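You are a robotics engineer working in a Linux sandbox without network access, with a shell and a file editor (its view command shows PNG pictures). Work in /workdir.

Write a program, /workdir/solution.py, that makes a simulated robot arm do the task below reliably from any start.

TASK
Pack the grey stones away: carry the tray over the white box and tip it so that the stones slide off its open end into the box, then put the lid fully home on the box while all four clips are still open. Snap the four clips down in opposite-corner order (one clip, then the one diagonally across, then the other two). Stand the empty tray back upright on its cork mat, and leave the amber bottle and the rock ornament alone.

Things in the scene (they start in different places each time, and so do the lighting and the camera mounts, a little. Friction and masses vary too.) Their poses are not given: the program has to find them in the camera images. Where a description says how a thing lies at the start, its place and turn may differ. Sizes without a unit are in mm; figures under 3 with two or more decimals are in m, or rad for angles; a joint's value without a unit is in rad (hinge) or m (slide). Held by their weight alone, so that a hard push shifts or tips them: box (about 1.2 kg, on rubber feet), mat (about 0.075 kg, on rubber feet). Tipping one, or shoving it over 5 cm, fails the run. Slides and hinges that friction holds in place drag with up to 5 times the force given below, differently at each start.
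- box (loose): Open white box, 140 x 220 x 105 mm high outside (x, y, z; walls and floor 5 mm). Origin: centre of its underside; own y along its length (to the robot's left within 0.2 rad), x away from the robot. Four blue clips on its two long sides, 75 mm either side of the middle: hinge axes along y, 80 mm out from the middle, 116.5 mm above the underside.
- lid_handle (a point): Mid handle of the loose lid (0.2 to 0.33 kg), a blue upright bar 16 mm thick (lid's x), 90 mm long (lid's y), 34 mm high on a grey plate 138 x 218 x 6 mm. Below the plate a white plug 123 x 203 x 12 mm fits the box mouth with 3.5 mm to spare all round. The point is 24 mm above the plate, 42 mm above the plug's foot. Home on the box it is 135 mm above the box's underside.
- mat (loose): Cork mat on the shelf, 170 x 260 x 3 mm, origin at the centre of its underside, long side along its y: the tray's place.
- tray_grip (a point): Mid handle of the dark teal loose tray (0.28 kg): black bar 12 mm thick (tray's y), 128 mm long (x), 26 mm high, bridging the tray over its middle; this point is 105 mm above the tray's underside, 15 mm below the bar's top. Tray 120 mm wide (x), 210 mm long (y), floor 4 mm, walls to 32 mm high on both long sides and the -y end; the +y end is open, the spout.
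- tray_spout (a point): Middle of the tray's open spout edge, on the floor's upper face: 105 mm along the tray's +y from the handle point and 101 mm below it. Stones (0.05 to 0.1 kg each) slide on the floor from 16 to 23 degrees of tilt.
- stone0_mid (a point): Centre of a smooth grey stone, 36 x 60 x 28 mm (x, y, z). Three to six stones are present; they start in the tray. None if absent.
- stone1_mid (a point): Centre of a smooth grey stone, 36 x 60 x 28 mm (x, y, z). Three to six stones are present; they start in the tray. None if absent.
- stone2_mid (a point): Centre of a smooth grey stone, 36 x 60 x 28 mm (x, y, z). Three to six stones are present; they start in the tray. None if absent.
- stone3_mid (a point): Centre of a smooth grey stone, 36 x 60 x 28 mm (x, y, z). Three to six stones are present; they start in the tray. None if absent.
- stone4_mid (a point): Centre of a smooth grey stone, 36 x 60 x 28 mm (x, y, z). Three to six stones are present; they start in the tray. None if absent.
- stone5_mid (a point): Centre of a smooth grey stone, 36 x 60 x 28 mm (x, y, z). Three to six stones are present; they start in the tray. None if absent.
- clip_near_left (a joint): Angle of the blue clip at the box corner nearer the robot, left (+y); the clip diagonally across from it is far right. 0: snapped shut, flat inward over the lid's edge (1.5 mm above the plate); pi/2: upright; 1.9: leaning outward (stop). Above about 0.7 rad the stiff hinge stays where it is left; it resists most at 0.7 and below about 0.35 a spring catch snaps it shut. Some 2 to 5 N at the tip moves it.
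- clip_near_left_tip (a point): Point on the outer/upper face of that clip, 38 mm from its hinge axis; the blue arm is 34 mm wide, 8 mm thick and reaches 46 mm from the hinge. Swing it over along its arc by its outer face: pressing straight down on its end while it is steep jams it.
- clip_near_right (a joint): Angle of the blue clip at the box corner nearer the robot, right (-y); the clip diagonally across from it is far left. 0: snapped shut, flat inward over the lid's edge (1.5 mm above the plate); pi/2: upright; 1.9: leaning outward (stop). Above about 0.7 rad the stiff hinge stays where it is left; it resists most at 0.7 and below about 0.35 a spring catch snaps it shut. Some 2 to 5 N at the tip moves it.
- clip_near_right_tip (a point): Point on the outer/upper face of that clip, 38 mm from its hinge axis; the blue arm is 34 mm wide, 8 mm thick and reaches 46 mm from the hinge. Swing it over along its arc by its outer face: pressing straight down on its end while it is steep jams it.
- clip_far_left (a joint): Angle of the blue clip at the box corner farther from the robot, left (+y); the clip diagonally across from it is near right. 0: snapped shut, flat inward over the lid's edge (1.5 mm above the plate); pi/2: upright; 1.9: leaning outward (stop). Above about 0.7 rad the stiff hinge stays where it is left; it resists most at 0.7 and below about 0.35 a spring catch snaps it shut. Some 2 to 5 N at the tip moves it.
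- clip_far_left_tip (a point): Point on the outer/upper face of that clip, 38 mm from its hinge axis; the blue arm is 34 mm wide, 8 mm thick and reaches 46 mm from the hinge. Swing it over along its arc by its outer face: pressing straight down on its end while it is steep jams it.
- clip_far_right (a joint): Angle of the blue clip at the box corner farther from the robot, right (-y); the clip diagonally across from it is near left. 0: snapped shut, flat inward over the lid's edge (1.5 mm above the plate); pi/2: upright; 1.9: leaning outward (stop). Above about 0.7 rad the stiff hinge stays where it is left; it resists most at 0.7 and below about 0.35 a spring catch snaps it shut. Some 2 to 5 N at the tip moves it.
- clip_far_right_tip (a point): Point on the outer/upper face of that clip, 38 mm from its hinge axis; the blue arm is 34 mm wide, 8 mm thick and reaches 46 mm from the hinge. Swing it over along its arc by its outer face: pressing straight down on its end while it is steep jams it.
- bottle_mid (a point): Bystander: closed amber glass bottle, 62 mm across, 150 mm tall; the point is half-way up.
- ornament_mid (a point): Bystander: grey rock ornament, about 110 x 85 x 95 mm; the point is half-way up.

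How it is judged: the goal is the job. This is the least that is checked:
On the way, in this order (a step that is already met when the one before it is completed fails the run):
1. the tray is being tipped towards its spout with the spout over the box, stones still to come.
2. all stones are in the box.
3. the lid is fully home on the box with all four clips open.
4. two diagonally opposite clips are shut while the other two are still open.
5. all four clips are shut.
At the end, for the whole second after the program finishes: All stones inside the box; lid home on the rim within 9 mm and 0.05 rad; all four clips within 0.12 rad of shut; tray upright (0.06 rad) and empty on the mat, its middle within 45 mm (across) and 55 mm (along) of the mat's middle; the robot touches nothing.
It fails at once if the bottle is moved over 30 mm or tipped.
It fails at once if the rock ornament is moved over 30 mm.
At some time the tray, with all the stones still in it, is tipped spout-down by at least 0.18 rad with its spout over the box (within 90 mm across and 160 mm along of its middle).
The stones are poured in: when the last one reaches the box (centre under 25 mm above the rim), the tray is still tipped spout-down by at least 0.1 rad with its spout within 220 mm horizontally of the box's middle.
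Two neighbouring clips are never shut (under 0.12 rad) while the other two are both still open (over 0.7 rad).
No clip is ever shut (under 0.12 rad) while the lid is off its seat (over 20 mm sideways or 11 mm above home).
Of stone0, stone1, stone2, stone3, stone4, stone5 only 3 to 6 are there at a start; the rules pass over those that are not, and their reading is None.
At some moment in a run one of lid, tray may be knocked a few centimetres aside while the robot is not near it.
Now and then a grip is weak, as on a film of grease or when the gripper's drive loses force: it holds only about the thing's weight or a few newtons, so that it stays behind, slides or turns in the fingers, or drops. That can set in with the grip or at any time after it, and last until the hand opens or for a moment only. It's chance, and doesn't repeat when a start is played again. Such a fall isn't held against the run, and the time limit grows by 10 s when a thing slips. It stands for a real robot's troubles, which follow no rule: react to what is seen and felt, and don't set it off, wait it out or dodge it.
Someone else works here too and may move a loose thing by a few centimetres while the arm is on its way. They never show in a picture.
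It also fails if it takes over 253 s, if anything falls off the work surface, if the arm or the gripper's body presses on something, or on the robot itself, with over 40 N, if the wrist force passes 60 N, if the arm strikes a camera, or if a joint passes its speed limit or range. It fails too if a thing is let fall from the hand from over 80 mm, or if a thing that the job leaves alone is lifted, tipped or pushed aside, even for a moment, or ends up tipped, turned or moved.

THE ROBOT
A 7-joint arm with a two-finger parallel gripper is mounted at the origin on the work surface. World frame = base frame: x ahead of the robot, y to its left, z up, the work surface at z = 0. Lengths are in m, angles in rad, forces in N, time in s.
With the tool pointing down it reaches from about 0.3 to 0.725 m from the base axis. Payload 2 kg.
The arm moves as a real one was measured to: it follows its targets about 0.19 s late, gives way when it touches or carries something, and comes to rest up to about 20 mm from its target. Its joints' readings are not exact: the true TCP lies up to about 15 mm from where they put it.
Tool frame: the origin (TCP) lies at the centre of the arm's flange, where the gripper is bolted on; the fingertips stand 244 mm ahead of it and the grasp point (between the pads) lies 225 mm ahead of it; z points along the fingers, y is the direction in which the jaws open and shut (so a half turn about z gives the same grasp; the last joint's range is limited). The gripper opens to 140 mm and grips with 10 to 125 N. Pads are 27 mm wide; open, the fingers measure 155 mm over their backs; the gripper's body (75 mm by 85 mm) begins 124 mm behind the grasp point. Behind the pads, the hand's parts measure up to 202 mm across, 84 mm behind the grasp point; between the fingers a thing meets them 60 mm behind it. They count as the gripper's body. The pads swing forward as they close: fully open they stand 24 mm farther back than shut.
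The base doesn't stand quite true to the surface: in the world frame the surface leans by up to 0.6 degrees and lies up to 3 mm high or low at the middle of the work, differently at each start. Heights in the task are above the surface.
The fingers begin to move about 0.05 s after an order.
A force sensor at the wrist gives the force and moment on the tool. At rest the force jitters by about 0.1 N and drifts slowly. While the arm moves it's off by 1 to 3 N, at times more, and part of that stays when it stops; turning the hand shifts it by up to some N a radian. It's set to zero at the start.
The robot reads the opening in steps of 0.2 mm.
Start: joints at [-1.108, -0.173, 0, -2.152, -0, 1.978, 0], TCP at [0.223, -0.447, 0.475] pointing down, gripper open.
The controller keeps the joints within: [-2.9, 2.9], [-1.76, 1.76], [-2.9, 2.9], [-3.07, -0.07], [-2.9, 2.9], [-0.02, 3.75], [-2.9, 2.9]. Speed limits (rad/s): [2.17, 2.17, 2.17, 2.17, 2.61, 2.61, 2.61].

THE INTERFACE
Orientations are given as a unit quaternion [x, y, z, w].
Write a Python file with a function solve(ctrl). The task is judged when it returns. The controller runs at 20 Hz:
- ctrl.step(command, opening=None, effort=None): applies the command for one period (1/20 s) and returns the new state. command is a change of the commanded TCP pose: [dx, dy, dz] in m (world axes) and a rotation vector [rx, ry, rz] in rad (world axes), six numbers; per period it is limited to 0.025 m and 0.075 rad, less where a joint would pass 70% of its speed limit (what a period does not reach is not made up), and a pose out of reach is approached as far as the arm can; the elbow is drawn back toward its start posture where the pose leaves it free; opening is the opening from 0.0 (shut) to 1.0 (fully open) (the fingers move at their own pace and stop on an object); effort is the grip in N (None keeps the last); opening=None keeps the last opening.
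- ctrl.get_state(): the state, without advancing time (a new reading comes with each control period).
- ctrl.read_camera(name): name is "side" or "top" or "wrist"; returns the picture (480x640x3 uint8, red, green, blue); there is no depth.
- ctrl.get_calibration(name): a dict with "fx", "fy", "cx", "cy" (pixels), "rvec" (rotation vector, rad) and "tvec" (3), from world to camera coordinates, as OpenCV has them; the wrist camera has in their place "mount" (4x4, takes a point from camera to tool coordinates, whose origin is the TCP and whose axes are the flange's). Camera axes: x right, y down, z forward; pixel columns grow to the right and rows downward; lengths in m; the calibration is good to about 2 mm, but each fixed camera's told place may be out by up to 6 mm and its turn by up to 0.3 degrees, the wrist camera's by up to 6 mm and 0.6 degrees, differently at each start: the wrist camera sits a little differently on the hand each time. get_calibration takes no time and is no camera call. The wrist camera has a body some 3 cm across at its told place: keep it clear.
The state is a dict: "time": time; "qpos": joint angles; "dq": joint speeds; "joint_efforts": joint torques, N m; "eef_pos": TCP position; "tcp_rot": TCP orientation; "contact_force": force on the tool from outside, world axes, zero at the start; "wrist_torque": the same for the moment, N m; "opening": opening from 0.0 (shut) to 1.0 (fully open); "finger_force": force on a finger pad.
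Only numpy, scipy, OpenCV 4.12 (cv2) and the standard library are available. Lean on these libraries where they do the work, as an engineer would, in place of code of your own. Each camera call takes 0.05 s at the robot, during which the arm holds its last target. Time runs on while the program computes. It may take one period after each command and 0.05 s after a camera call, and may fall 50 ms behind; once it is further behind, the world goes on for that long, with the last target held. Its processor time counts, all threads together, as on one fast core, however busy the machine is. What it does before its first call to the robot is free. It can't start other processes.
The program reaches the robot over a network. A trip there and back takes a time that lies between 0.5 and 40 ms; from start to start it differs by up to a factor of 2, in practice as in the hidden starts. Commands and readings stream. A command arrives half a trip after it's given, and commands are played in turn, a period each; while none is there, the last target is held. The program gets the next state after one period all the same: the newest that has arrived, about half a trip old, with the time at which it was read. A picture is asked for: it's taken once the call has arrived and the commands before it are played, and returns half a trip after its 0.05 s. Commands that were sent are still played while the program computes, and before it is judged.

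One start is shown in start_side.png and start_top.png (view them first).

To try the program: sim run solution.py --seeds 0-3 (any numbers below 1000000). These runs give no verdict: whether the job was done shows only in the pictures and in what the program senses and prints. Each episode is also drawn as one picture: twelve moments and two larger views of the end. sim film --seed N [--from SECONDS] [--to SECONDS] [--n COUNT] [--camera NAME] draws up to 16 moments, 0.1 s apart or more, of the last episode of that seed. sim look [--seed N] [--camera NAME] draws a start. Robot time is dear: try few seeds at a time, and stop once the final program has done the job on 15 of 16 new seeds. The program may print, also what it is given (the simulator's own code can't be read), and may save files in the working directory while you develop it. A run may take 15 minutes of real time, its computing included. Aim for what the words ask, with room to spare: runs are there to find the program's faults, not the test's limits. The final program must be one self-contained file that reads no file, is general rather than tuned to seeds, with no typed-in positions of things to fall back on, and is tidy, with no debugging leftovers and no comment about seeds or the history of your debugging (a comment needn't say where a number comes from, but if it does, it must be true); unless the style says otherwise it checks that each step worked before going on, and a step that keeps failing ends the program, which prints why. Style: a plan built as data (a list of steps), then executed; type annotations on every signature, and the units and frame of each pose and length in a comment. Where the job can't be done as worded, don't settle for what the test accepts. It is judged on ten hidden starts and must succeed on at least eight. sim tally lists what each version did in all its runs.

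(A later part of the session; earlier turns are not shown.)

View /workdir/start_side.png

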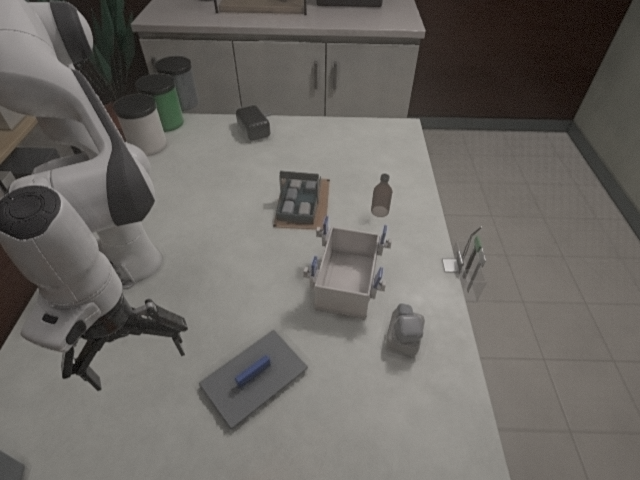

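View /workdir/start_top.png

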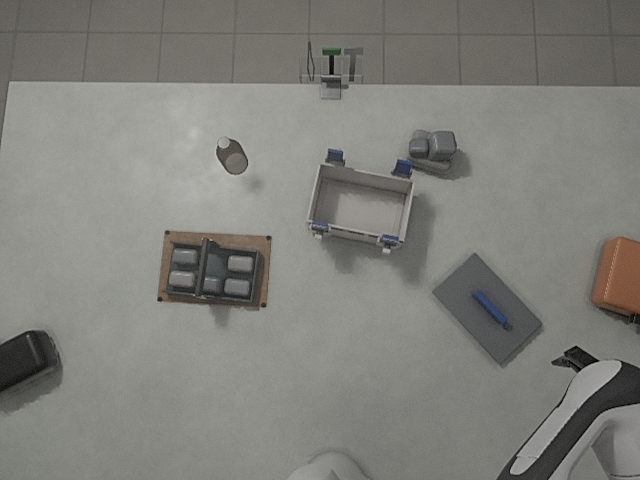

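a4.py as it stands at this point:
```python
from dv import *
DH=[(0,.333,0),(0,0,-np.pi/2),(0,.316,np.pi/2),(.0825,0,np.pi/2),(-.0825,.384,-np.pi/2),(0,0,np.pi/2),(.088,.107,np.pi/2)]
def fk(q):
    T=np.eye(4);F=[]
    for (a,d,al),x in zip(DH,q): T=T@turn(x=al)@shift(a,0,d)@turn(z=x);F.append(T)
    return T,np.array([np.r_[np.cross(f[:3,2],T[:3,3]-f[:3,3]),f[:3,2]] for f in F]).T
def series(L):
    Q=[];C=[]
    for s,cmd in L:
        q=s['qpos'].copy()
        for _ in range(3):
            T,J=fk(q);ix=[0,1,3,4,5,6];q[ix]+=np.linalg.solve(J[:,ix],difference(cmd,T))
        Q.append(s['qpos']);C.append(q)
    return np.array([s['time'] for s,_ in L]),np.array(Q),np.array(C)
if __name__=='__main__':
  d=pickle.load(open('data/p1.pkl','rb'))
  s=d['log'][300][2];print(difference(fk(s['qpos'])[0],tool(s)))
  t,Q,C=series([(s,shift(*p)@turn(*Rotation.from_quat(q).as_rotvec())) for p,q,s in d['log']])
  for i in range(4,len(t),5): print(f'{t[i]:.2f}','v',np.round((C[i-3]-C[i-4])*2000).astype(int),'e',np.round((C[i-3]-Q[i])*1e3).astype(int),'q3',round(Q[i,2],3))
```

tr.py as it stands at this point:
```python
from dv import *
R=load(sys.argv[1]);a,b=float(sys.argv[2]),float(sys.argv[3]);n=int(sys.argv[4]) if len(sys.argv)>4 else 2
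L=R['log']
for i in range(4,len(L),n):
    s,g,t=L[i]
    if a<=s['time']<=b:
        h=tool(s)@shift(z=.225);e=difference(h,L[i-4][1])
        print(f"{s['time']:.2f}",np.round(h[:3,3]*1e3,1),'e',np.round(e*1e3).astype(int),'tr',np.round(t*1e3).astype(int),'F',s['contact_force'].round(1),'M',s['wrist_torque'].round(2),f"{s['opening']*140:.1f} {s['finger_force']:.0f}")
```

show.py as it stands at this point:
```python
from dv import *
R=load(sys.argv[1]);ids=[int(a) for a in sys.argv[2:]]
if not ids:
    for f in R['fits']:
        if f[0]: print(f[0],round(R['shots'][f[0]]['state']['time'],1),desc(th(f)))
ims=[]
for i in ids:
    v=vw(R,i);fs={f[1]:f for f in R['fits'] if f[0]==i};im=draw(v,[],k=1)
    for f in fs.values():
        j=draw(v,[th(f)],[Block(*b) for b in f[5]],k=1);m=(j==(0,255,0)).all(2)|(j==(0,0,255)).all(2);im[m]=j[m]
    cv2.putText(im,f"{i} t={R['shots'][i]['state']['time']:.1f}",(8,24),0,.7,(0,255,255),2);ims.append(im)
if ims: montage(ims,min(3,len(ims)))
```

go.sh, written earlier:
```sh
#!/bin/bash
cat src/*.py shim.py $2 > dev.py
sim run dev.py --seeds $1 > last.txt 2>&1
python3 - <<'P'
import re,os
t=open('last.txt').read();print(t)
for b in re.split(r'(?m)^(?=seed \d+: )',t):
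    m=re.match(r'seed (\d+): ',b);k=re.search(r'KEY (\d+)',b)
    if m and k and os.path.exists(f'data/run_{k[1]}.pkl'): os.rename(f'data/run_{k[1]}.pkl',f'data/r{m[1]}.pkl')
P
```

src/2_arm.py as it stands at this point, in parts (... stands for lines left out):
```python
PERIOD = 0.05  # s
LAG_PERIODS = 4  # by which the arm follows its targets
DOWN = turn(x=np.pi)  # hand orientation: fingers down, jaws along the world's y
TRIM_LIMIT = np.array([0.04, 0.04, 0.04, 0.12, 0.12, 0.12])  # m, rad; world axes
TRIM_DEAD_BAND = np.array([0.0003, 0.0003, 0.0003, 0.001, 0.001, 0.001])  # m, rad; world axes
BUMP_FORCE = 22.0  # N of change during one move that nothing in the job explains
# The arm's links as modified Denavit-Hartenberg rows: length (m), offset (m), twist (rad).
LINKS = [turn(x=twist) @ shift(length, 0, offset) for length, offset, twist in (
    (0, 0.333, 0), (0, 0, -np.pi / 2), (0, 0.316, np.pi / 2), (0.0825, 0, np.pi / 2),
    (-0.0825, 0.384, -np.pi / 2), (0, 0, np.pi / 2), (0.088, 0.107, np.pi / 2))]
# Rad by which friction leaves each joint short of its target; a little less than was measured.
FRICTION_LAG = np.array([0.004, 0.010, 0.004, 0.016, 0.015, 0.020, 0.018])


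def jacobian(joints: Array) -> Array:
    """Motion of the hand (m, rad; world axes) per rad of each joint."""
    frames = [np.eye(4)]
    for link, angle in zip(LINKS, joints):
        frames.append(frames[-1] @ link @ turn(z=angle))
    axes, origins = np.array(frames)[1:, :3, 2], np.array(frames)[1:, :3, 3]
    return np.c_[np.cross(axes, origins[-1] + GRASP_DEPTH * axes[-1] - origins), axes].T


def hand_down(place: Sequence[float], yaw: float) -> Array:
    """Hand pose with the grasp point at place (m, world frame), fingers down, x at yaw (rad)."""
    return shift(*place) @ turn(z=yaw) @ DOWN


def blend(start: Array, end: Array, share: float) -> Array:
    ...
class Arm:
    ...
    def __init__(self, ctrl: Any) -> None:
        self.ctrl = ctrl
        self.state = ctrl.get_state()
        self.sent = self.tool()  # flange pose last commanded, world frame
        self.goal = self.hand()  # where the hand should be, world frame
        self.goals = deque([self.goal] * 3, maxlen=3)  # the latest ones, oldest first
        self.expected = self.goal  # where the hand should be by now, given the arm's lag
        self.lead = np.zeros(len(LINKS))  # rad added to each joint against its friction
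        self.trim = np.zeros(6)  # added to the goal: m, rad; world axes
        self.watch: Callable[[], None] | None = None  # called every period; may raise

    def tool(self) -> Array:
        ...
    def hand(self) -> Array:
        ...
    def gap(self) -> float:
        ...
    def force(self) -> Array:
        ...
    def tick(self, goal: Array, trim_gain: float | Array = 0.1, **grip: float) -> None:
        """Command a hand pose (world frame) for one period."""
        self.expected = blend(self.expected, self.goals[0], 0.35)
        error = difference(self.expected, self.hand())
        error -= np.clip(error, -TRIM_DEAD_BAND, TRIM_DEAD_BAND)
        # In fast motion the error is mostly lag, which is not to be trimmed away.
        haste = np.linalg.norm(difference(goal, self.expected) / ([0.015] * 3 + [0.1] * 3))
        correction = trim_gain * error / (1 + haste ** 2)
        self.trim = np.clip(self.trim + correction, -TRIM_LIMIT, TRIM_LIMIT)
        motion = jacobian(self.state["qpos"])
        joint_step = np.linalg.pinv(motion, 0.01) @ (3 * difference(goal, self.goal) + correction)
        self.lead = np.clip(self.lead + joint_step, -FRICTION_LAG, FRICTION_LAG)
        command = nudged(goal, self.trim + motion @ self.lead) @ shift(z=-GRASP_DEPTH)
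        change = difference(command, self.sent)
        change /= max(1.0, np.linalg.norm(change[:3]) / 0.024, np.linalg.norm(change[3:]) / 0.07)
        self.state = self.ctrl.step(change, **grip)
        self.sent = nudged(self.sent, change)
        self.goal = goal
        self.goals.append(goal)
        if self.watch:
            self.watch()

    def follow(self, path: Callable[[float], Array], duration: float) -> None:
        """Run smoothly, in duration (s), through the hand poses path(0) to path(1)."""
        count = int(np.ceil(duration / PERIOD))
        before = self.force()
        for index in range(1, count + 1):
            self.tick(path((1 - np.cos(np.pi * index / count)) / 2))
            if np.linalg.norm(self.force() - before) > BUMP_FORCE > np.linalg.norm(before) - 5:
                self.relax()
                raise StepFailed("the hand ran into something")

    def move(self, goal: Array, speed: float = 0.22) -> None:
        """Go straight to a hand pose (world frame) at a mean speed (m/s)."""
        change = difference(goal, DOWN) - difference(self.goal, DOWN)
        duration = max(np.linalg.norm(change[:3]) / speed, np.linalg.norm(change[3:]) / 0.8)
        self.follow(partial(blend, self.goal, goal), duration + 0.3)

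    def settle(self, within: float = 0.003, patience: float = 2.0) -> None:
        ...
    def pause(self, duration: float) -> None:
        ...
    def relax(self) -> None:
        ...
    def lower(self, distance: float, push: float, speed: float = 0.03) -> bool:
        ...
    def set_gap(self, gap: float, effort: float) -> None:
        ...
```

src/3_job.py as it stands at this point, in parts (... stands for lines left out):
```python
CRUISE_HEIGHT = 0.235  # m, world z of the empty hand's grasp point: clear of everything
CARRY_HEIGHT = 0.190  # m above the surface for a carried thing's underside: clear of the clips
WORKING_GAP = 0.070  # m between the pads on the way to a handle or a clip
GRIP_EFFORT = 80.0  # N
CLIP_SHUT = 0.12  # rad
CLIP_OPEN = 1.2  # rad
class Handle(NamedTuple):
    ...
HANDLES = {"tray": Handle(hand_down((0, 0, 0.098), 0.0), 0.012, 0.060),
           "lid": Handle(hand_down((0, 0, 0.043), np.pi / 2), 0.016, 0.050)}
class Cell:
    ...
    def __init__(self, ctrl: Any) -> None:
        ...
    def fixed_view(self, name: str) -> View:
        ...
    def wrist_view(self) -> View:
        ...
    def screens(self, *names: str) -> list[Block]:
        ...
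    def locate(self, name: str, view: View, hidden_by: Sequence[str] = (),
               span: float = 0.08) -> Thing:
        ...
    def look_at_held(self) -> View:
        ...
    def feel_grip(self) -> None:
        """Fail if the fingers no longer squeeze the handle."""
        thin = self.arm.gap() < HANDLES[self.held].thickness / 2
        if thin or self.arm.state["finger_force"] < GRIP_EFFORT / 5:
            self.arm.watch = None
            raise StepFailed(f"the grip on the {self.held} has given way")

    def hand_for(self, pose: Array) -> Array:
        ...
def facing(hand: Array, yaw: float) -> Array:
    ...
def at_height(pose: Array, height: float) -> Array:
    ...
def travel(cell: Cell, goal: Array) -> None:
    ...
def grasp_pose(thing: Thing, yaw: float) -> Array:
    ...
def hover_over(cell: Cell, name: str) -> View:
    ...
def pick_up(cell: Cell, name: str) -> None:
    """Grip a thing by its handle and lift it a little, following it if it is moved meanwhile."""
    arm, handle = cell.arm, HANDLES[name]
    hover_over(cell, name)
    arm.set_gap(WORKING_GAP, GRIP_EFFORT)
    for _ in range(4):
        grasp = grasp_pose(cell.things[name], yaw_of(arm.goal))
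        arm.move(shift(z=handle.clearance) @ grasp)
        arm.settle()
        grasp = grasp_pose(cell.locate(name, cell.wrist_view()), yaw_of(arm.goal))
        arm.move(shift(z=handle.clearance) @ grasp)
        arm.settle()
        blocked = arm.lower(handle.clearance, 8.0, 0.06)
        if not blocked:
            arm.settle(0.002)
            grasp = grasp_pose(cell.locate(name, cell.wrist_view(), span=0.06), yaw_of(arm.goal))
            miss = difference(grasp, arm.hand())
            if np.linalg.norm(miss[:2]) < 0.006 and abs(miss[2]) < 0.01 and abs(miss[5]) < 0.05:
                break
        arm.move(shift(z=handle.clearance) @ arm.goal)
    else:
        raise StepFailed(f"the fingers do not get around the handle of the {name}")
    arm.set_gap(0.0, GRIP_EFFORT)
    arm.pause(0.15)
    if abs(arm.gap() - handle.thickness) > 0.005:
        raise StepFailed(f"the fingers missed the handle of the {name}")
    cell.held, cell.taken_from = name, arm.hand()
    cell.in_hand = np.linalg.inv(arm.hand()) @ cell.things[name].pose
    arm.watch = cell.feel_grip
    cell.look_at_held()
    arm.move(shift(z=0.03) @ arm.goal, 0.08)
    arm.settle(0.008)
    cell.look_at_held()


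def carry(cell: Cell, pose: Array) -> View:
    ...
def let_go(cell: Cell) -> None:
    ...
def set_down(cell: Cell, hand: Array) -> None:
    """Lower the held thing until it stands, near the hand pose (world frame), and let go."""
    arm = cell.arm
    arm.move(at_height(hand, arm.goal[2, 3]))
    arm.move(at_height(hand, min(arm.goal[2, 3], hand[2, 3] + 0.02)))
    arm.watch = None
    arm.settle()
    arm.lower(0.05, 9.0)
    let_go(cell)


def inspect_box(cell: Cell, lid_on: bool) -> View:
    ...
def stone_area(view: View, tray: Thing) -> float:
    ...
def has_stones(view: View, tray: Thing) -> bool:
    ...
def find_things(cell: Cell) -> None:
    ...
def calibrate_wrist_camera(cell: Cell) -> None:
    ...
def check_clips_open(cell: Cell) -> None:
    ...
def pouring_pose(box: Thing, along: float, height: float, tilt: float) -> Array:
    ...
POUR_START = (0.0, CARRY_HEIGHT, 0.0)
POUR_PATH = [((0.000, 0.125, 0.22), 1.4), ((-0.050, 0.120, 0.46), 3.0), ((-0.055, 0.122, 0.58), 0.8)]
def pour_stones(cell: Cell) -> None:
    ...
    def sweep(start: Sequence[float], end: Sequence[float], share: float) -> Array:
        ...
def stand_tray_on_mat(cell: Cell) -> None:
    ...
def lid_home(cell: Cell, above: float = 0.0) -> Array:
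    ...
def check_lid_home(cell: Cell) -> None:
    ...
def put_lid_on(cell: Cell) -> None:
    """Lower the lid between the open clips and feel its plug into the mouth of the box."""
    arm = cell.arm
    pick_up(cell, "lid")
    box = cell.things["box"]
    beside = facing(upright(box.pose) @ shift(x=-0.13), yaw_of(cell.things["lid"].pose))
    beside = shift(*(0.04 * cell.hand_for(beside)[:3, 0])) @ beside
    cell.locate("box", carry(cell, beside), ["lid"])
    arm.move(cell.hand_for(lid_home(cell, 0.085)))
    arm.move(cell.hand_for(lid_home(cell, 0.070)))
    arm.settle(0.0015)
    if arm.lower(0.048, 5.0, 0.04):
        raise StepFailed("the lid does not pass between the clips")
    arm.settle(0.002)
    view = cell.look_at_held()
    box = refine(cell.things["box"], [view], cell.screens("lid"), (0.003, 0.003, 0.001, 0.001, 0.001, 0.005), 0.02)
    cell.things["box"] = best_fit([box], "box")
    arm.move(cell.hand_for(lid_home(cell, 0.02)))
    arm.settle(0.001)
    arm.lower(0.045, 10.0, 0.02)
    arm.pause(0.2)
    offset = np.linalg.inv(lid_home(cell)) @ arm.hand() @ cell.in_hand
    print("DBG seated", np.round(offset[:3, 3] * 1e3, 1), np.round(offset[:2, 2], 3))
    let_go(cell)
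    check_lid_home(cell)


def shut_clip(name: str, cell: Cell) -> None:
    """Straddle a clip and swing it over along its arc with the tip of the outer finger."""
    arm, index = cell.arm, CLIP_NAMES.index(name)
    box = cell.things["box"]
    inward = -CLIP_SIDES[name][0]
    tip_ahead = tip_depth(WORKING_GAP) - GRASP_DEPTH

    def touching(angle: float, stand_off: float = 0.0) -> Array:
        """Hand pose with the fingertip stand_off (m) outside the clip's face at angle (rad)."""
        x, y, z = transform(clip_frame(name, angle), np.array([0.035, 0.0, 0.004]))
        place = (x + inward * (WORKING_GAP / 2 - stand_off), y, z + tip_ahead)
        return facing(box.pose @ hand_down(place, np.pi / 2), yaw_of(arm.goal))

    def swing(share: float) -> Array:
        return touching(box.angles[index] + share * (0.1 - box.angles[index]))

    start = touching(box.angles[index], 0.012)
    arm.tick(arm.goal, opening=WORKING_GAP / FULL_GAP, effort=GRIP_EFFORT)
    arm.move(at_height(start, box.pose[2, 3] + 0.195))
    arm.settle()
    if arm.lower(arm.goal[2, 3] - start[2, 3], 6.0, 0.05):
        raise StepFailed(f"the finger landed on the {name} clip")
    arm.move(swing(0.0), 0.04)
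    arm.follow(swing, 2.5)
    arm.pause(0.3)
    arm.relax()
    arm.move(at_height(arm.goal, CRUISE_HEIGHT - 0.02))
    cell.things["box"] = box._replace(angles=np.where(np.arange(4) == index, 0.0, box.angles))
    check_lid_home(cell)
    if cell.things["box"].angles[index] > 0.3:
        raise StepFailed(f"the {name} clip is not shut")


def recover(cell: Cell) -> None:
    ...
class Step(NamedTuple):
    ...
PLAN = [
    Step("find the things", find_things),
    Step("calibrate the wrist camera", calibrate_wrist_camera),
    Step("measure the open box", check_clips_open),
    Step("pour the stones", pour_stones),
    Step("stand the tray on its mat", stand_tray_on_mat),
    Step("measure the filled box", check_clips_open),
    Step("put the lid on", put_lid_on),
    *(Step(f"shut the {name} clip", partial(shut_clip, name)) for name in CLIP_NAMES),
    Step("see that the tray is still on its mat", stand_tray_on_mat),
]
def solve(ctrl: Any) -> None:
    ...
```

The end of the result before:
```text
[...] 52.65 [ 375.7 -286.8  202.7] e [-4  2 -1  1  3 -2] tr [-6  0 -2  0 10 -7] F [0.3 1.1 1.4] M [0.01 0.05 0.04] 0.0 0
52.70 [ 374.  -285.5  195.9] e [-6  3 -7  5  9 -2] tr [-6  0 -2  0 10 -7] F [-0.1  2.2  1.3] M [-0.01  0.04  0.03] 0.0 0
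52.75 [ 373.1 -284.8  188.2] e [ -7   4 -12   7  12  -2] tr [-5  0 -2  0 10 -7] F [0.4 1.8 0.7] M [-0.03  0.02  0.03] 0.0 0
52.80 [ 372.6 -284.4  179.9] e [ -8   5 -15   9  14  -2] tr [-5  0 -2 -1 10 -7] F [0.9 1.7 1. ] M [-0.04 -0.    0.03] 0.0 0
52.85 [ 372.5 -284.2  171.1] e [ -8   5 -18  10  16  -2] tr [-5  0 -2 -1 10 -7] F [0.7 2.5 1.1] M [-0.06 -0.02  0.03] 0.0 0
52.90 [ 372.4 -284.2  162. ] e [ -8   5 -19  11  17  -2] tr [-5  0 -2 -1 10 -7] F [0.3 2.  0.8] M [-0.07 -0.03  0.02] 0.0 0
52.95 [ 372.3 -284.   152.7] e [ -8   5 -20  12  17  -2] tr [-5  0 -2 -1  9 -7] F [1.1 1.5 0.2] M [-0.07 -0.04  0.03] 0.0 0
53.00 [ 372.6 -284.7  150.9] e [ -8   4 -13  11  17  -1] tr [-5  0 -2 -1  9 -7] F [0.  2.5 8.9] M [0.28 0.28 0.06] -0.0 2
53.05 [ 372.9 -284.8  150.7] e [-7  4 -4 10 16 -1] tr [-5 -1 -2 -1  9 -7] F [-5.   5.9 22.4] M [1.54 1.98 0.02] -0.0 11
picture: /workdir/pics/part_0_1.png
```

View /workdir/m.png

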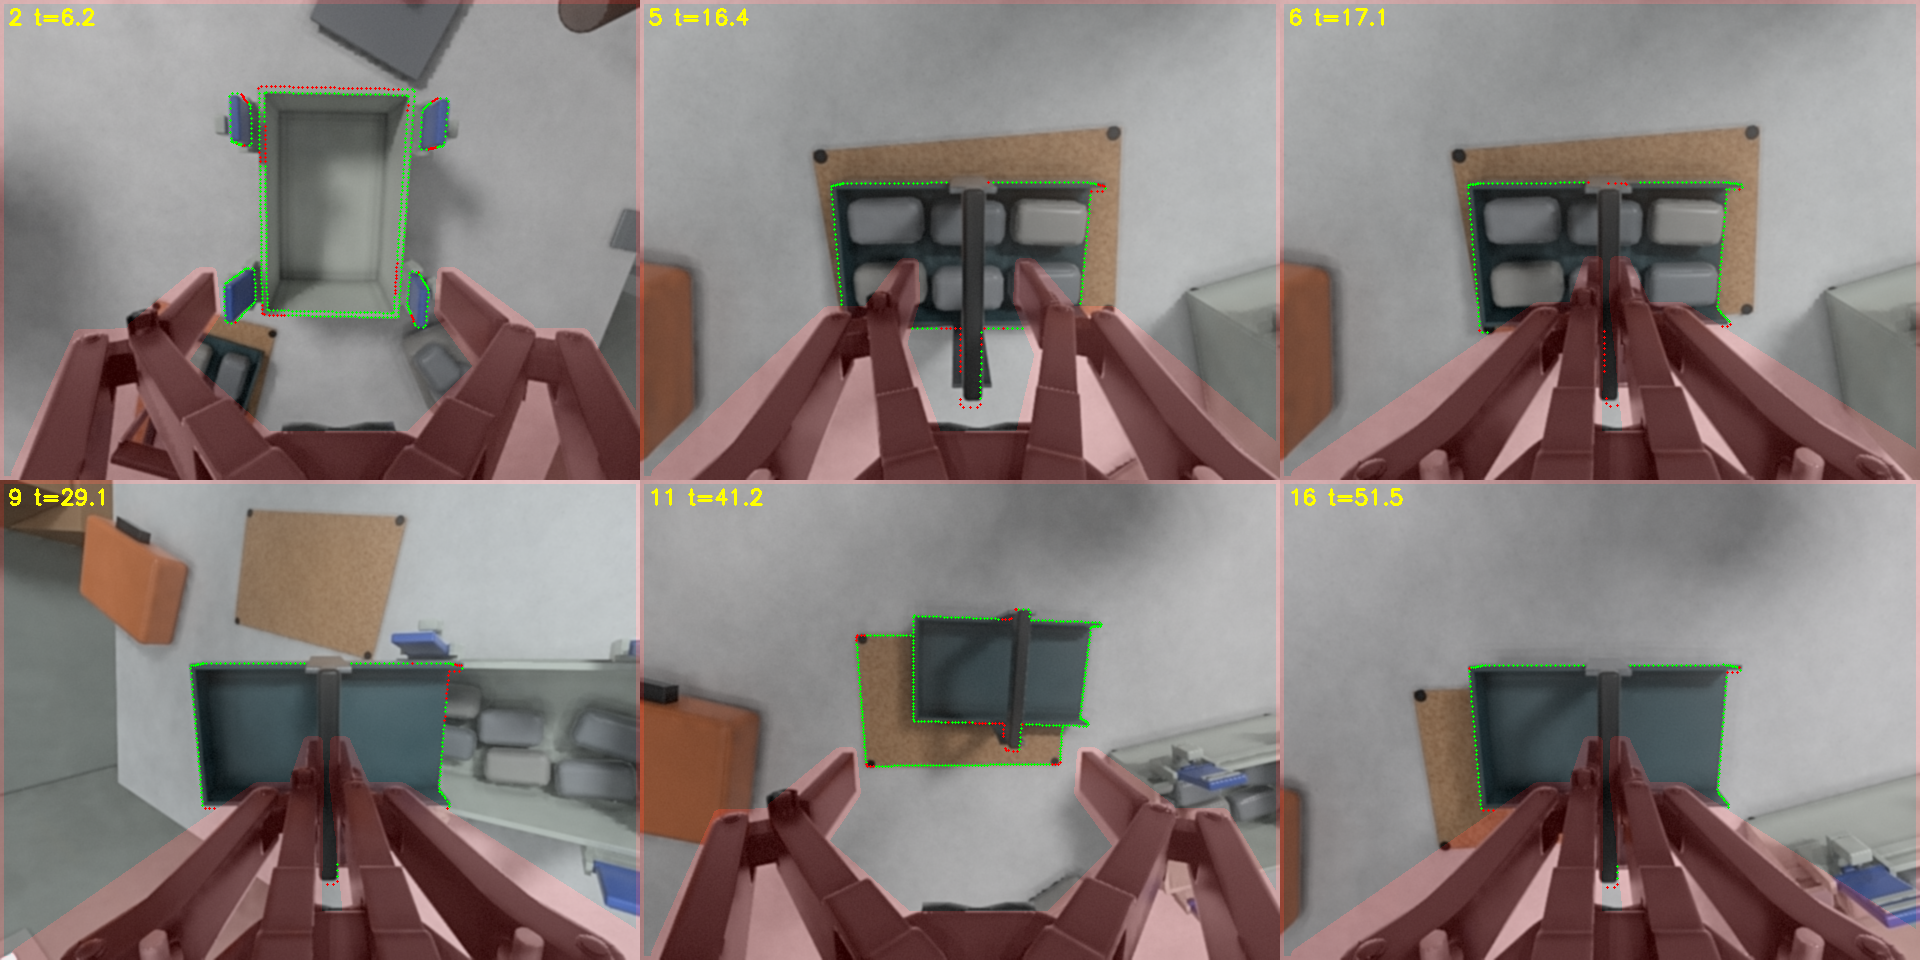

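```bash
cd /workdir; sim tally; cat > a6.py <<'E'
from a4 import *
def cmds(n,ff):
    L=load(n)['log'];lead=np.zeros(7);out=[]
    for i in range(1,len(L)):
        s,g,t=L[i];J=jacobian(L[i-1][0]['qpos'])
        if ff: lead=np.clip(lead+np.linalg.pinv(J,.01)@(3*difference(g,L[i-1][1])+t-L[i-1][2]),-FRICTION_LAG,FRICTION_LAG)
        out.append((s,nudged(g,t+J@lead)@shift(z=-.225)))
    return out
d=pickle.load(open('data/p1.pkl','rb'))
sets={'p1':[(s,shift(*p)@turn(*Rotation.from_quat(q).as_rotvec())) for p,q,s in d['log']],'r0':cmds(0,0),'r1':cmds(1,1)[:620]}
for k,L in sets.items():
    t,Q,C=series(L);V=np.array([s['dq'] for s,_ in L]);A=np.gradient(V,axis=0)/.05
    TAU=np.array([jacobian(s['qpos']).T@np.r_[0,0,s['contact_force'][2]*(s['finger_force']>5),0,0,0] for s,_ in L]);G=np.array([s['joint_efforts'] for s,_ in L])
    print(k)
    for j in (0,1,3,4,5,6):
        m=abs(V[:,j])>.02;X=np.c_[V[:,j],A[:,j],np.sign(V[:,j]),np.ones(len(t)),-TAU[:,j]][m];y=(C-Q)[m,j];c=np.linalg.lstsq(X,y,rcond=None)[0];print('  j',j+1,'lag,acc,fric,bias,1/k',c,np.std(y-X@c).round(4))
for i in range(150,330,4): print(round(t[i],2),np.round(V[i,[1,3,5]],2),np.round((C-Q)[i,[1,3,5]]*1e3))
E
python3 a6.py
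```

```text
version 1, probe0.py: 2 runs, on seeds 0-1; peak wrist force 0 N, highest fall 0 mm, largest shift of a thing to be left alone 0 mm
version 2, probe1.py: 1 runs, on seeds 0; peak wrist force 1 N, highest fall 0 mm, largest shift of a thing to be left alone 0 mm
version 3, probe0.py: 12 runs, on seeds 2-13; peak wrist force 0 N, highest fall 0 mm, largest shift of a thing to be left alone 0 mm
version 4, dev.py: 1 runs, on seeds 0; peak wrist force 8 N, highest fall 52 mm, largest shift of a thing to be left alone 0 mm
version 5, dev.py: 1 runs, on seeds 1; peak wrist force 31 N, highest fall 53 mm, largest shift of a thing to be left alone 0 mm
The program as it stands hasn't run.
p1
  j 1 lag,acc,fric,bias,1/k [ 0.2742  0.0342 -0.0062 -0.0006  0.    ] 0.0088
  j 2 lag,acc,fric,bias,1/k [ 0.2782  0.027   0.004  -0.0024  0.    ] 0.0128
  j 4 lag,acc,fric,bias,1/k [0.2809 0.0147 0.0122 0.0107 0.    ] 0.0102
  j 5 lag,acc,fric,bias,1/k [-0.0358  0.0049  0.0201 -0.0103  0.    ] 0.0016
  j 6 lag,acc,fric,bias,1/k [ 0.1987  0.0151  0.0248 -0.0152  0.    ] 0.0066
  j 7 lag,acc,fric,bias,1/k [0.1985 0.0141 0.0252 0.0032 0.    ] 0.0042
r0
  j 1 lag,acc,fric,bias,1/k [ 0.2261  0.0209 -0.0028 -0.001   0.    ] 0.0115
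  j 2 lag,acc,fric,bias,1/k [ 0.1839  0.0195  0.0158 -0.0077  0.0013] 0.0124
  j 4 lag,acc,fric,bias,1/k [0.1754 0.0133 0.0236 0.0041 0.0037] 0.0155
  j 5 lag,acc,fric,bias,1/k [ 0.1387  0.0067  0.0174 -0.0065  0.0097] 0.0069
  j 6 lag,acc,fric,bias,1/k [ 0.1394  0.0109  0.029  -0.0113 -0.0135] 0.0068
  j 7 lag,acc,fric,bias,1/k [ 0.1551  0.0091  0.0244  0.0018 -0.    ] 0.0044
r1
  j 1 lag,acc,fric,bias,1/k [ 0.2533  0.0244 -0.0024 -0.0015  0.    ] 0.0108
  j 2 lag,acc,fric,bias,1/k [ 0.1782  0.0208  0.0194 -0.0083  0.0016] 0.0109
  j 4 lag,acc,fric,bias,1/k [0.1928 0.0081 0.0235 0.0065 0.0013] 0.0128
  j 5 lag,acc,fric,bias,1/k [ 0.1489  0.0064  0.0136 -0.0077  0.0189] 0.0058
  j 6 lag,acc,fric,bias,1/k [ 0.1467  0.0095  0.0248 -0.0121 -0.0069] 0.0079
  j 7 lag,acc,fric,bias,1/k [0.1509 0.01   0.0245 0.0028 0.    ] 0.0043
9.87 [ 0.  0. -0.] [16. 26. -9.]
10.07 [ 0. -0. -0.] [17. 22.  0.]
10.27 [ 0.13 -0.1   0.12] [ 37. -23.  52.]
10.47 [ 0.27 -0.15  0.39] [ 42. -20.  69.]
10.67 [ 0.22 -0.06  0.24] [ 11. -10.  36.]
10.87 [-0.01  0.    0.06] [-27.  -6.  14.]
11.07 [-0.08 -0.    0.02] [-36.  -6.   6.]
11.27 [-0.09 -0.   -0.  ] [-22.  -5.   4.]
11.47 [-0.  0. -0.] [-8. -6.  4.]
11.67 [ 0.   -0.01 -0.  ] [ 2. -6.  4.]
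11.87 [ 0.02 -0.02 -0.  ] [10. -1.  5.]
12.07 [ 0.04 -0.    0.  ] [7. 2. 5.]
12.27 [0.01 0.   0.  ] [2. 6. 4.]
12.47 [ 0.  0. -0.] [ 0. 10.  2.]
12.88 [0. 0. 0.] [-1. 12.  1.]
13.08 [-0. -0.  0.] [-2. -4. 15.]
13.28 [-0.   -0.01  0.02] [ -2. -10.  23.]
13.48 [ 0.   -0.01  0.02] [ -3. -10.  22.]
13.68 [ 0.   -0.01  0.02] [ -4. -11.  21.]
13.88 [ 0.   -0.01  0.01] [ -5. -11.  20.]
14.08 [-0.   -0.01  0.01] [  6. -14.  26.]
14.28 [ 0.07 -0.09  0.14] [ 14. -17.  40.]
14.48 [ 0.1  -0.07  0.16] [ 12. -15.  39.]
14.68 [ 0.08 -0.06  0.15] [ 11. -14.  39.]
14.88 [ 0.08 -0.06  0.15] [ 13. -14.  39.]
15.08 [ 0.09 -0.05  0.14] [  9. -10.  32.]
15.28 [ 0.02 -0.    0.03] [-5. -4. 16.]
15.48 [0.   0.   0.01] [-10.  -2.   9.]
15.68 [0. 0. 0.] [-15.  -1.   3.]
15.88 [-0.01  0.   -0.  ] [-19.   0.  -1.]
16.08 [-0.02  0.    0.  ] [-17.   2.  -6.]
16.28 [-0.01  0.    0.  ] [-13.   4. -10.]
16.63 [ 0.  0. -0.] [-12.   5. -11.]
16.83 [ 0.01 -0.   -0.01] [-11.   5. -10.]
17.03 [-0. -0.  0.] [-11.   5. -10.]
17.29 [ 0.  0. -0.] [-25.  18. -46.]
17.49 [-0.    0.1  -0.11] [-40.  42. -69.]
17.69 [-0.08  0.11 -0.17] [-51.  29. -71.]
17.89 [-0.09  0.01 -0.1 ] [-43.  13. -53.]
18.09 [-0.   -0.   -0.05] [-38.  -1. -38.]
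18.29 [ 0.   -0.03 -0.  ] [-41.  -8. -27.]
18.49 [-0.   -0.03  0.  ] [-43.  -7. -21.]
18.69 [ 0. -0. -0.] [-45.  -6. -14.]
18.95 [-0.03 -0.    0.  ] [-54.  21. -39.]
19.15 [-0.15  0.16 -0.26] [ -70.   52. -101.]
```

```bash
cd /workdir; sed -n '1,/^sets=/p' a6.py > a7.py; cat >> a7.py <<'E'
Kq=np.diag([40,30,50,25,35,25,10.]);Kqd=np.diag([4,6,5,5,3,2,1.])
for k,L in sets.items():
  t,Q,C=series(L);V=np.array([s['dq'] for s,_ in L]);A=np.gradient(V,axis=0)/.05;Js=[fk(q)[1] for q in Q]
  TAU=np.array([jacobian(s['qpos']).T@np.r_[0,0,s['contact_force'][2]*(s['finger_force']>5),0,0,0] for s,_ in L])
  for kx in (200,400,750):
    E=np.array([(J.T@np.diag([kx]*3+[15]*3)@J+Kq)@e for J,e in zip(Js,C-Q)])+TAU
    DV=np.array([(J.T@np.diag([37]*3+[2]*3)@J+Kqd)@v for J,v in zip(Js,V)]);KV=np.array([(J.T@np.diag([kx]*3+[15]*3)@J+Kq)@v for J,v in zip(Js,V)])
    print(k,kx)
    for j in (0,1,3,4,5,6):
        m=abs(V[:,j])>.02;X=np.c_[DV[:,j],KV[:,j],np.sign(V[:,j]),np.ones(len(t)),A[:,[1,3,5] if j%2 else [0,2,4,6]]][m];y=E[m,j];c=np.linalg.lstsq(X,y,rcond=None)[0];print('  j',j+1,c.round(2),np.std(y-X@c).round(3),(np.std(y-X@c)/np.std(y)).round(3))
E
python3 a7.py; python3 tr.py 0 49.7 53 3
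```

```text
p1 200
  j 1 [-1.98  0.53  0.12 -0.46  2.86  2.3   0.56 -0.17] 0.279 0.077
  j 2 [ 9.16 -1.57  1.04 -0.7   2.87 -1.32 -0.23] 0.285 0.124
  j 4 [ 9.51 -1.62  0.77  0.52 -0.53  1.   -0.32] 0.18 0.068
  j 5 [ 0.46  0.05  0.11 -0.28  0.47  0.34  0.32  0.2 ] 0.022 0.084
  j 6 [-1.42  0.22  0.76 -0.22  0.05  0.09  0.21] 0.1 0.082
  j 7 [ 0.43  0.15  0.55  0.04 -0.19 -0.19  0.15  0.34] 0.045 0.013
p1 400
  j 1 [ 2.02  0.01  0.6  -0.68  4.1   3.31  0.5   0.  ] 0.318 0.056
  j 2 [ 0.97  0.06  1.45 -1.23  4.27 -1.92 -0.04] 0.385 0.1
  j 4 [ 1.43  0.02  1.02  0.89 -1.28  1.61 -0.41] 0.175 0.045
  j 5 [ 3.16 -0.23  0.66  0.33  0.43  0.06  0.02  0.23] 0.019 0.048
  j 6 [-0.94  0.22  0.71 -0.11 -0.06  0.22  0.2 ] 0.077 0.085
  j 7 [ 0.43  0.15  0.55  0.04 -0.19 -0.19  0.15  0.34] 0.045 0.013
p1 750
  j 1 [ 1.09  0.13  0.88 -0.89  6.52  5.26  0.81  0.24] 0.546 0.058
  j 2 [ 0.25  0.15  2.41 -2.25  7.05 -3.28  0.14] 0.803 0.118
  j 4 [ 1.06  0.11  1.61  1.53 -2.25  2.48 -0.92] 0.327 0.052
  j 5 [1.32 0.04 0.67 0.57 0.6  0.03 0.19 0.32] 0.029 0.042
  j 6 [-0.34  0.23  0.64  0.09 -0.22  0.4   0.15] 0.129 0.208
  j 7 [ 0.43  0.15  0.55  0.04 -0.19 -0.19  0.15  0.34] 0.045 0.013
r0 200
  j 1 [ 1.39 -0.06  0.04 -0.01  1.33  1.21 -0.09  0.01] 0.354 0.15
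  j 2 [ 1.73 -0.22  1.35 -0.27  1.68 -0.67 -0.13] 0.767 0.284
  j 4 [ 5.22 -0.84  0.57  0.09 -0.53  0.88  0.1 ] 0.589 0.279
  j 5 [-0.68  0.2   0.79 -0.17  0.02 -0.07  0.29 -0.04] 0.207 0.119
  j 6 [ 0.35  0.12  0.88 -0.27 -0.11  0.13  0.26] 0.183 0.136
  j 7 [-0.29  0.19  0.55  0.04 -0.13 -0.09 -0.01  0.17] 0.056 0.028
r0 400
  j 1 [-0.89  0.24  0.11 -0.12  1.96  1.6  -0.11  0.16] 0.525 0.131
  j 2 [ 1.14  0.01  1.37 -1.14  2.92 -1.38 -0.22] 0.304 0.073
  j 4 [ 1.55 -0.03  0.92  0.76 -1.28  1.54  0.21] 0.249 0.075
  j 5 [ 3.65 -0.26  1.03 -0.12  0.18  0.16  0.15 -0.13] 0.18 0.106
  j 6 [ 0.51  0.09  0.78 -0.14 -0.18  0.25  0.22] 0.139 0.129
  j 7 [-0.29  0.19  0.55  0.04 -0.13 -0.09 -0.01  0.17] 0.056 0.028
r0 750
  j 1 [-0.41  0.17  0.43 -0.24  3.06  2.42 -0.18  0.35] 0.82 0.118
  j 2 [ 0.52  0.11  1.87 -2.66  4.97 -2.58 -0.37] 1.1 0.156
  j 4 [ 0.74  0.09  1.73  1.98 -2.39  2.55  0.19] 0.745 0.13
  j 5 [ 0.13  0.12  0.85 -0.24  0.39  0.22  0.12 -0.1 ] 0.223 0.133
  j 6 [-0.46  0.18  0.62  0.08 -0.28  0.47  0.17] 0.203 0.28
  j 7 [-0.29  0.19  0.55  0.04 -0.13 -0.09 -0.01  0.17] 0.056 0.028
r1 200
  j 1 [ 1.61 -0.09  0.08  0.04  1.55  1.33  0.06 -0.24] 0.35 0.118
  j 2 [ 4.56 -0.77  1.21 -0.01  1.72 -0.81 -0.24] 0.81 0.364
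  j 4 [ 5.08 -0.85  0.83 -0.2  -0.57  1.01  0.38] 0.621 0.337
  j 5 [-0.92  0.22  0.78 -0.26  0.32 -0.18  0.21 -0.11] 0.176 0.097
  j 6 [-0.67  0.16  0.9  -0.33 -0.25  0.23  0.35] 0.17 0.13
  j 7 [-0.25  0.18  0.51  0.05 -0.09 -0.03  0.02  0.15] 0.046 0.03
r1 400
  j 1 [-1.09  0.26  0.15 -0.04  2.42  2.04  0.03 -0.34] 0.526 0.109
  j 2 [ 1.3  -0.01  1.22 -1.12  2.62 -1.26 -0.21] 0.388 0.112
  j 4 [ 1.32 -0.01  1.01  0.77 -1.17  1.58  0.41] 0.251 0.089
  j 5 [ 2.99 -0.17  0.83 -0.27  0.19 -0.16  0.23  0.01] 0.173 0.097
  j 6 [ 0.05  0.11  0.78 -0.14 -0.23  0.36  0.33] 0.159 0.144
  j 7 [-0.25  0.18  0.51  0.05 -0.09 -0.03  0.02  0.15] 0.046 0.03
r1 750
  j 1 [-0.46  0.17  0.52 -0.09  3.87  3.39  0.03 -0.6 ] 0.817 0.101
  j 2 [ 0.23  0.13  2.06 -2.84  4.57 -2.43 -0.32] 1.512 0.245
  j 4 [ 0.55  0.12  1.48  2.45 -2.62  2.91  0.73] 1.153 0.235
  j 5 [ 0.14  0.11  0.84 -0.3   0.42 -0.07  0.21 -0.01] 0.198 0.11
  j 6 [-0.99  0.23  0.61  0.18 -0.18  0.54  0.28] 0.273 0.294
  j 7 [-0.25  0.18  0.51  0.05 -0.09 -0.03  0.02  0.15] 0.046 0.03
49.80 [ 520.  -241.2  105.9] e [-1  1 16  2  4  4] tr [  3   0  15   8 -17  11] F [-4.4 -0.2  3.1] M [-0.15  0.34 -0.05] 10.5 80
49.95 [ 521.3 -241.6  105.1] e [ 0  0 20 -1 -2  4] tr [  4   0  15   8 -17  10] F [-5.2  0.3  5.5] M [-0.15  0.47 -0.07] 10.5 80
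50.10 [ 522.1 -241.9  104.5] e [ 1  0 24 -2 -6  4] tr [  4   0  15   8 -17   9] F [-5.2  0.6  7.7] M [-0.13  0.62 -0.06] 10.5 80
50.25 [ 523.1 -242.7  105.9] e [ 2 -1 30 -3 -9  3] tr [  4   0  15   8 -17   9] F [-2.7 -1.1 -2.2] M [-0.04 -0.01  0.02] 10.5 79
50.40 [ 524.1 -243.   107.5] e [ 2 -1  3 -3 -8 -1] tr [  4   0  15   8 -17   9] F [-2.6 -0.9 -0.4] M [-0.09  0.04  0.03] 30.6 0
50.55 [ 525.8 -243.3  110.5] e [  4  -2   6  -4 -13   0] tr [  4   0  15   8 -17   9] F [-3.1 -0.9 -0.4] M [-0.09  0.04  0.03] 67.7 0
50.70 [ 526.2 -243.3  111.6] e [  4  -2   7  -5 -15   0] tr [  3   0  15   9 -15   9] F [-2.8 -1.  -0.1] M [-0.1   0.05  0.03] 70.0 0
50.85 [ 526.3 -243.4  111.7] e [  4  -2   7  -5 -15   0] tr [  2   0  13  10 -11   9] F [-3.1 -1.  -0.5] M [-0.09  0.07  0.03] 70.0 0
51.00 [ 526.4 -243.4  116.8] e [  4  -2   8  -4 -14   0] tr [ 1  1 12 11 -7  9] F [-2.7 -0.9 -1.7] M [-0.1   0.05  0.02] 70.0 0
51.15 [ 526.  -243.   136.5] e [ 4 -1  9 -1 -8 -1] tr [ 0  1 13 12 -4  9] F [-3.  -1.1 -1.8] M [-0.11  0.03  0.03] 70.0 0
51.30 [ 526.  -242.7  171. ] e [ 4 -1 13  1 -7 -2] tr [-2  1 17 12 -2  9] F [-2.3 -1.4  0.7] M [-0.12  0.    0.03] 70.0 0
51.45 [ 525.2 -242.1  210. ] e [  3   0  18   1 -10  -2] tr [-3  2 19 12  0  9] F [-2.3 -0.6  0.1] M [-0.11  0.02  0.03] 70.0 0
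51.60 [ 523.7 -241.2  239.8] e [  2   1  20   0 -14  -3] tr [-3  2 19 11  4 10] F [-2.6 -0.8  1. ] M [-0.1   0.04  0.03] 70.0 0
51.75 [ 522.8 -240.6  250.6] e [  1   1  17   1 -14  -3] tr [-4  1 15 11  8 11] F [-3.  -1.7  0.9] M [-0.13  0.08  0.03] 102.8 0
51.90 [ 524.  -237.6  249. ] e [  1   4  14   2 -11   2] tr [-4  1 11 11 11 11] F [-4.1 -1.7 -0.1] M [-0.18  0.15  0.03] 138.9 0
52.05 [ 533.2 -229.9  245.2] e [-3  5 10  2 -1 13] tr [-1  1  7 11 11 11] F [-3.8 -1.4 -0.6] M [-0.14  0.12  0.03] 140.0 0
52.20 [ 549.5 -221.   240.8] e [-6  4  6  4  8 22] tr [ 5  2  4 11  8  8] F [-2.6 -0.6 -0.5] M [-0.09  0.    0.03] 140.0 0
52.35 [ 562.7 -216.4  236.2] e [-6  2  1  5 14 27] tr [11  2  2 10  3  0] F [-2.8 -0.8 -0.6] M [-0.08 -0.02  0.04] 140.0 0
52.50 [ 569.5 -216.8  233.2] e [-1  1 -2  7 14 24] tr [ 13   1   2   8  -3 -10] F [-2.5 -1.5 -0.2] M [-0.15 -0.    0.03] 140.0 0
52.65 [ 572.5 -217.9  232.8] e [ 2  0 -2  6 12 16] tr [ 13   1   3   6  -8 -19] F [-2.4 -1.2 -0.3] M [-0.16  0.02  0.03] 140.0 0
52.80 [ 574.  -218.4  233.5] e [ 4  0 -1  5  8  7] tr [ 11   1   4   4 -12 -24] F [-2.8 -1.1 -0.4] M [-0.15  0.06  0.04] 140.0 0
52.95 [ 575.2 -218.9  233.8] e [ 5 -1 -1  3  4  2] tr [ 10   1   4   3 -15 -26] F [-2.8 -1.3 -0.1] M [-0.14  0.06  0.03] 140.0 0
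```

```bash
cd /workdir; python3 - <<'E'
s=open('src/2_arm.py').read()
a=s.index('# Rad by which');b=s.index('def hand_down')
s=s[:a]+'''# The arm acts as if springs drew it to its target. These values fit recorded moves.
JOINT_SPRINGS = np.diag([40.0, 30.0, 50.0, 25.0, 35.0, 25.0, 10.0])  # N m/rad
FLANGE_SPRINGS = np.diag([400.0, 400.0, 400.0, 15.0, 15.0, 15.0])  # N/m, N m/rad; world axes
JOINT_FRICTION = np.array([0.4, 1.1, 0.4, 0.85, 0.65, 0.65, 0.45])  # N m


def jacobian(joints: Array, depth: float) -> Array:
    """Motion (m, rad; world axes), per rad of each joint, of the point depth (m) along tool z."""
    frames = [np.eye(4)]
    for link, angle in zip(LINKS, joints):
        frames.append(frames[-1] @ link @ turn(z=angle))
    axes, origins = np.array(frames)[1:, :3, 2], np.array(frames)[1:, :3, 3]
    return np.c_[np.cross(axes, origins[-1] + depth * axes[-1] - origins), axes].T


'''+s[b:]
s=s.replace("self.lead = np.zeros(len(LINKS))  # rad added to each joint against its friction","self.sliding = np.zeros(len(LINKS))  # which way each joint is meant to turn, -1 to 1")
a=s.index('        motion = jacobian');b=s.index('        change = difference(command')
s=s[:a]+'''        # The command leads by as much as the springs need to overcome the friction.
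        at_flange, at_hand = (jacobian(self.state["qpos"], depth) for depth in (0.0, GRASP_DEPTH))
        joint_step = np.linalg.pinv(at_hand, 0.01) @ (difference(goal, self.goal) + correction / 4)
        self.sliding = np.clip(self.sliding + joint_step / 0.004, -1.0, 1.0)
        stiffness = JOINT_SPRINGS + at_flange.T @ FLANGE_SPRINGS @ at_flange
        lead = at_hand @ np.linalg.solve(stiffness, JOINT_FRICTION * self.sliding)
        command = nudged(goal, self.trim + lead) @ shift(z=-GRASP_DEPTH)
'''+s[b:]
s=s.replace('''            self.tick(path((1 - np.cos(np.pi * index / count)) / 2))
''','''            time = index / count
            self.tick(path(time ** 3 * (10 - 15 * time + 6 * time ** 2)))
''')
s=s.replace('''    def move(self, goal: Array, speed: float = 0.22) -> None:
        """Go straight to a hand pose (world frame) at a mean speed (m/s)."""''','''    def move(self, goal: Array) -> None:
        """Go straight to a hand pose (world frame)."""''')
s=s.replace('''        duration = max(np.linalg.norm(change[:3]) / speed, np.linalg.norm(change[3:]) / 0.8)
        self.follow(partial(blend, self.goal, goal), duration + 0.3)''','''        distance, angle = np.linalg.norm(change[:3]), np.linalg.norm(change[3:])
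        duration = max(3.5 * np.sqrt(distance), distance / 0.22, 1.3 * np.sqrt(angle), angle / 0.7)
        self.follow(partial(blend, self.goal, goal), duration + 0.15)''')
open('src/2_arm.py','w').write(s)
s=open('src/3_job.py').read()
s=s.replace("arm.goal, 0.08)","arm.goal)").replace("swing(0.0), 0.04)","swing(0.0))").replace("arm.lower(0.045, 10.0, 0.02)","arm.lower(0.06, 9.0, 0.025)")
s=s.replace('''    arm.watch = None
    if cell.held and''','''    arm.watch = None
    arm.pause(0.4)
    if cell.held and''')
open('src/3_job.py','w').write(s)
E
./go.sh 2; python3 show.py 2; sim tally | tail -2
```

```text
seed 2: ran (124.95 s, 6.4 s of it while the program computed)
  peaks (forces smoothed over 0.04 s; joint_speed as a share of its limit): {'wrist_N': 9.09, 'joint_speed': 0.69}; upsets: ['tray knocked at 49.6 s', 'box was moved 19 mm at 69.3 s']
  printed:
      0.0 s  done: find the things
      6.4 s  done: calibrate the wrist camera
      8.0 s  done: measure the open box
     31.7 s  done: pour the stones
     43.2 s  done: stand the tray on its mat
     46.5 s  done: measure the filled box
     70.3 s  failed: put the lid on: the lid does not pass between the clips
     98.2 s  failed: put the lid on: the fingers do not get around the handle of the lid
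    121.2 s  failed: put the lid on: the fingers do not get around the handle of the lid
    Giving up: could not put the lid on in 3 tries: the fingers do not get around the handle of the lid
    KEY 695900
seed 2 drawn, picture: /workdir/pics/film_18_2.png
1 run

1 6.4 pads [ 7.6 -0.5 -5.3] yaw 0.001 n [-0. -0.] [] s=0.53
2 8.0 box [590.3  83.5   0.7] yaw -0.188 n [-0.006  0.005] [1.77 1.64 1.6  1.8 ] s=0.94
2 8.0 box [590.7  83.3   0.6] yaw -0.188 n [-0.01   0.008] [1.76 1.65 1.59 1.8 ] s=0.95
3 11.4 tray [ 453.  -356.1    0.8] yaw -0.195 n [-0.004 -0.003] [] s=0.89
4 13.5 tray [ 451.3 -354.2    0.7] yaw -0.204 n [0.006 0.002] [] s=0.84
5 17.0 tray [ 455.5 -354.2    0.3] yaw -0.188 n [-0.004  0.   ] [] s=0.84
6 17.7 tray [ 456.  -354.     0.7] yaw -0.198 n [-0.015 -0.002] [] s=0.94
7 19.0 tray [ 458.2 -352.3   27.9] yaw -0.200 n [-0.035 -0.007] [] s=0.94
8 23.3 tray [566.9 -43.8 184.6] yaw -0.186 n [-0.011  0.014] [] s=0.89
8 23.3 box [586.8  82.2  -0.7] yaw -0.191 n [-0.008  0.004] [1.77 1.65 1.61 1.8 ] s=0.85
9 30.1 tray [559.9 -58.8 175.2] yaw -0.198 n [0.098 0.537] [] s=0.92
10 34.9 tray [ 509.4 -350.5  188.9] yaw -0.265 n [-0.011 -0.002] [] s=0.99
10 34.9 mat [ 449.3 -353.2   -4.6] yaw -0.295 n [ 0. -0.] [] s=0.93
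11 43.2 tray [ 451.  -354.5   -6.1] yaw -0.300 n [-0.006  0.004] [] s=0.91
11 43.2 mat [ 449.8 -352.9   -4.6] yaw -0.289 n [0.001 0.003] [] s=0.92
12 46.5 box [590.3  83.6   0.3] yaw -0.188 n [-0.005  0.002] [1.77 1.64 1.6  1.8 ] s=0.89
12 46.5 box [590.6  83.6   0.3] yaw -0.188 n [-0.008  0.001] [1.76 1.65 1.6  1.8 ] s=0.89
13 51.8 lid [517.8 376.4   2.6] yaw -0.279 n [-0.007 -0.   ] [] s=0.97
14 54.5 lid [514.1 376.1   3.8] yaw -0.270 n [-0.008 -0.021] [] s=0.90
15 57.1 lid [514.7 381.    1.3] yaw -0.268 n [-0.008 -0.004] [] s=0.96
16 59.3 lid [515.3 380.2   1.7] yaw -0.268 n [-0.007 -0.003] [] s=0.94
17 61.4 lid [514.5 380.    2. ] yaw -0.267 n [-0.009 -0.01 ] [] s=0.88
18 62.1 lid [518.1 381.2   2. ] yaw -0.270 n [-0.015 -0.012] [] s=0.89
19 63.2 lid [513.4 377.6  24.3] yaw -0.273 n [ 0.001 -0.003] [] s=0.92
20 67.0 lid [466.6 149.6 188.9] yaw -0.186 n [ 0.006 -0.005] [] s=0.90
20 67.0 box [584.5  82.3   2.8] yaw -0.188 n [-0.002 -0.002] [1.76 1.65 1.65 1.8 ] s=0.89
21 79.3 lid [518.9 370.2  18.4] yaw -0.279 n [ 0.014 -0.006] [] s=0.61
22 81.6 lid [519.9 376.    4.7] yaw -0.264 n [-0.006 -0.022] [] s=0.85
23 84.0 lid [520.3 381.7   1.4] yaw -0.262 n [-0.007 -0.006] [] s=0.97
24 86.3 lid [521.1 380.7   1.8] yaw -0.265 n [-0.008 -0.004] [] s=0.96
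25 88.3 lid [522.  388.2   1.3] yaw -0.262 n [-0.007 -0.001] [] s=0.69
26 90.2 lid [521.1 381.    1.9] yaw -0.266 n [-0.01  -0.003] [] s=0.91
27 92.6 lid [522.1 388.3   1.3] yaw -0.263 n [-0.008  0.001] [] s=0.70
28 94.8 lid [521.  380.9   2.1] yaw -0.265 n [-0.009 -0.004] [] s=0.95
29 97.2 lid [522.1 388.2   1.3] yaw -0.263 n [-0.008  0.001] [] s=0.71
30 101.7 lid [522.9 378.3   3.4] yaw -0.273 n [-0.009 -0.001] [] s=0.99
31 104.1 lid [521.1 380.6   1.5] yaw -0.267 n [-0.006 -0.002] [] s=0.96
32 106.3 lid [522.1 389.1   1.6] yaw -0.261 n [-0.006 -0.006] [] s=0.69
33 108.5 lid [521.  380.9   1.7] yaw -0.266 n [-0.007 -0.002] [] s=0.92
34 111.0 lid [522.4 388.9   1.4] yaw -0.262 n [-0.008 -0.   ] [] s=0.71
35 113.1 lid [521.2 380.9   1.6] yaw -0.266 n [-0.006 -0.   ] [] s=0.94
36 115.5 lid [522.3 388.3   1.2] yaw -0.261 n [-0.007  0.001] [] s=0.70
37 117.7 lid [521.4 381.    1.7] yaw -0.265 n [-0.008 -0.001] [] s=0.93
38 120.1 lid [522.5 388.3   1.3] yaw -0.260 n [-0.008  0.001] [] s=0.72
version 6, dev.py: 1 runs, on seeds 2; peak wrist force 9 N, highest fall 60 mm, largest shift of a thing to be left alone 0 mm
The program as it stands hasn't run.
```

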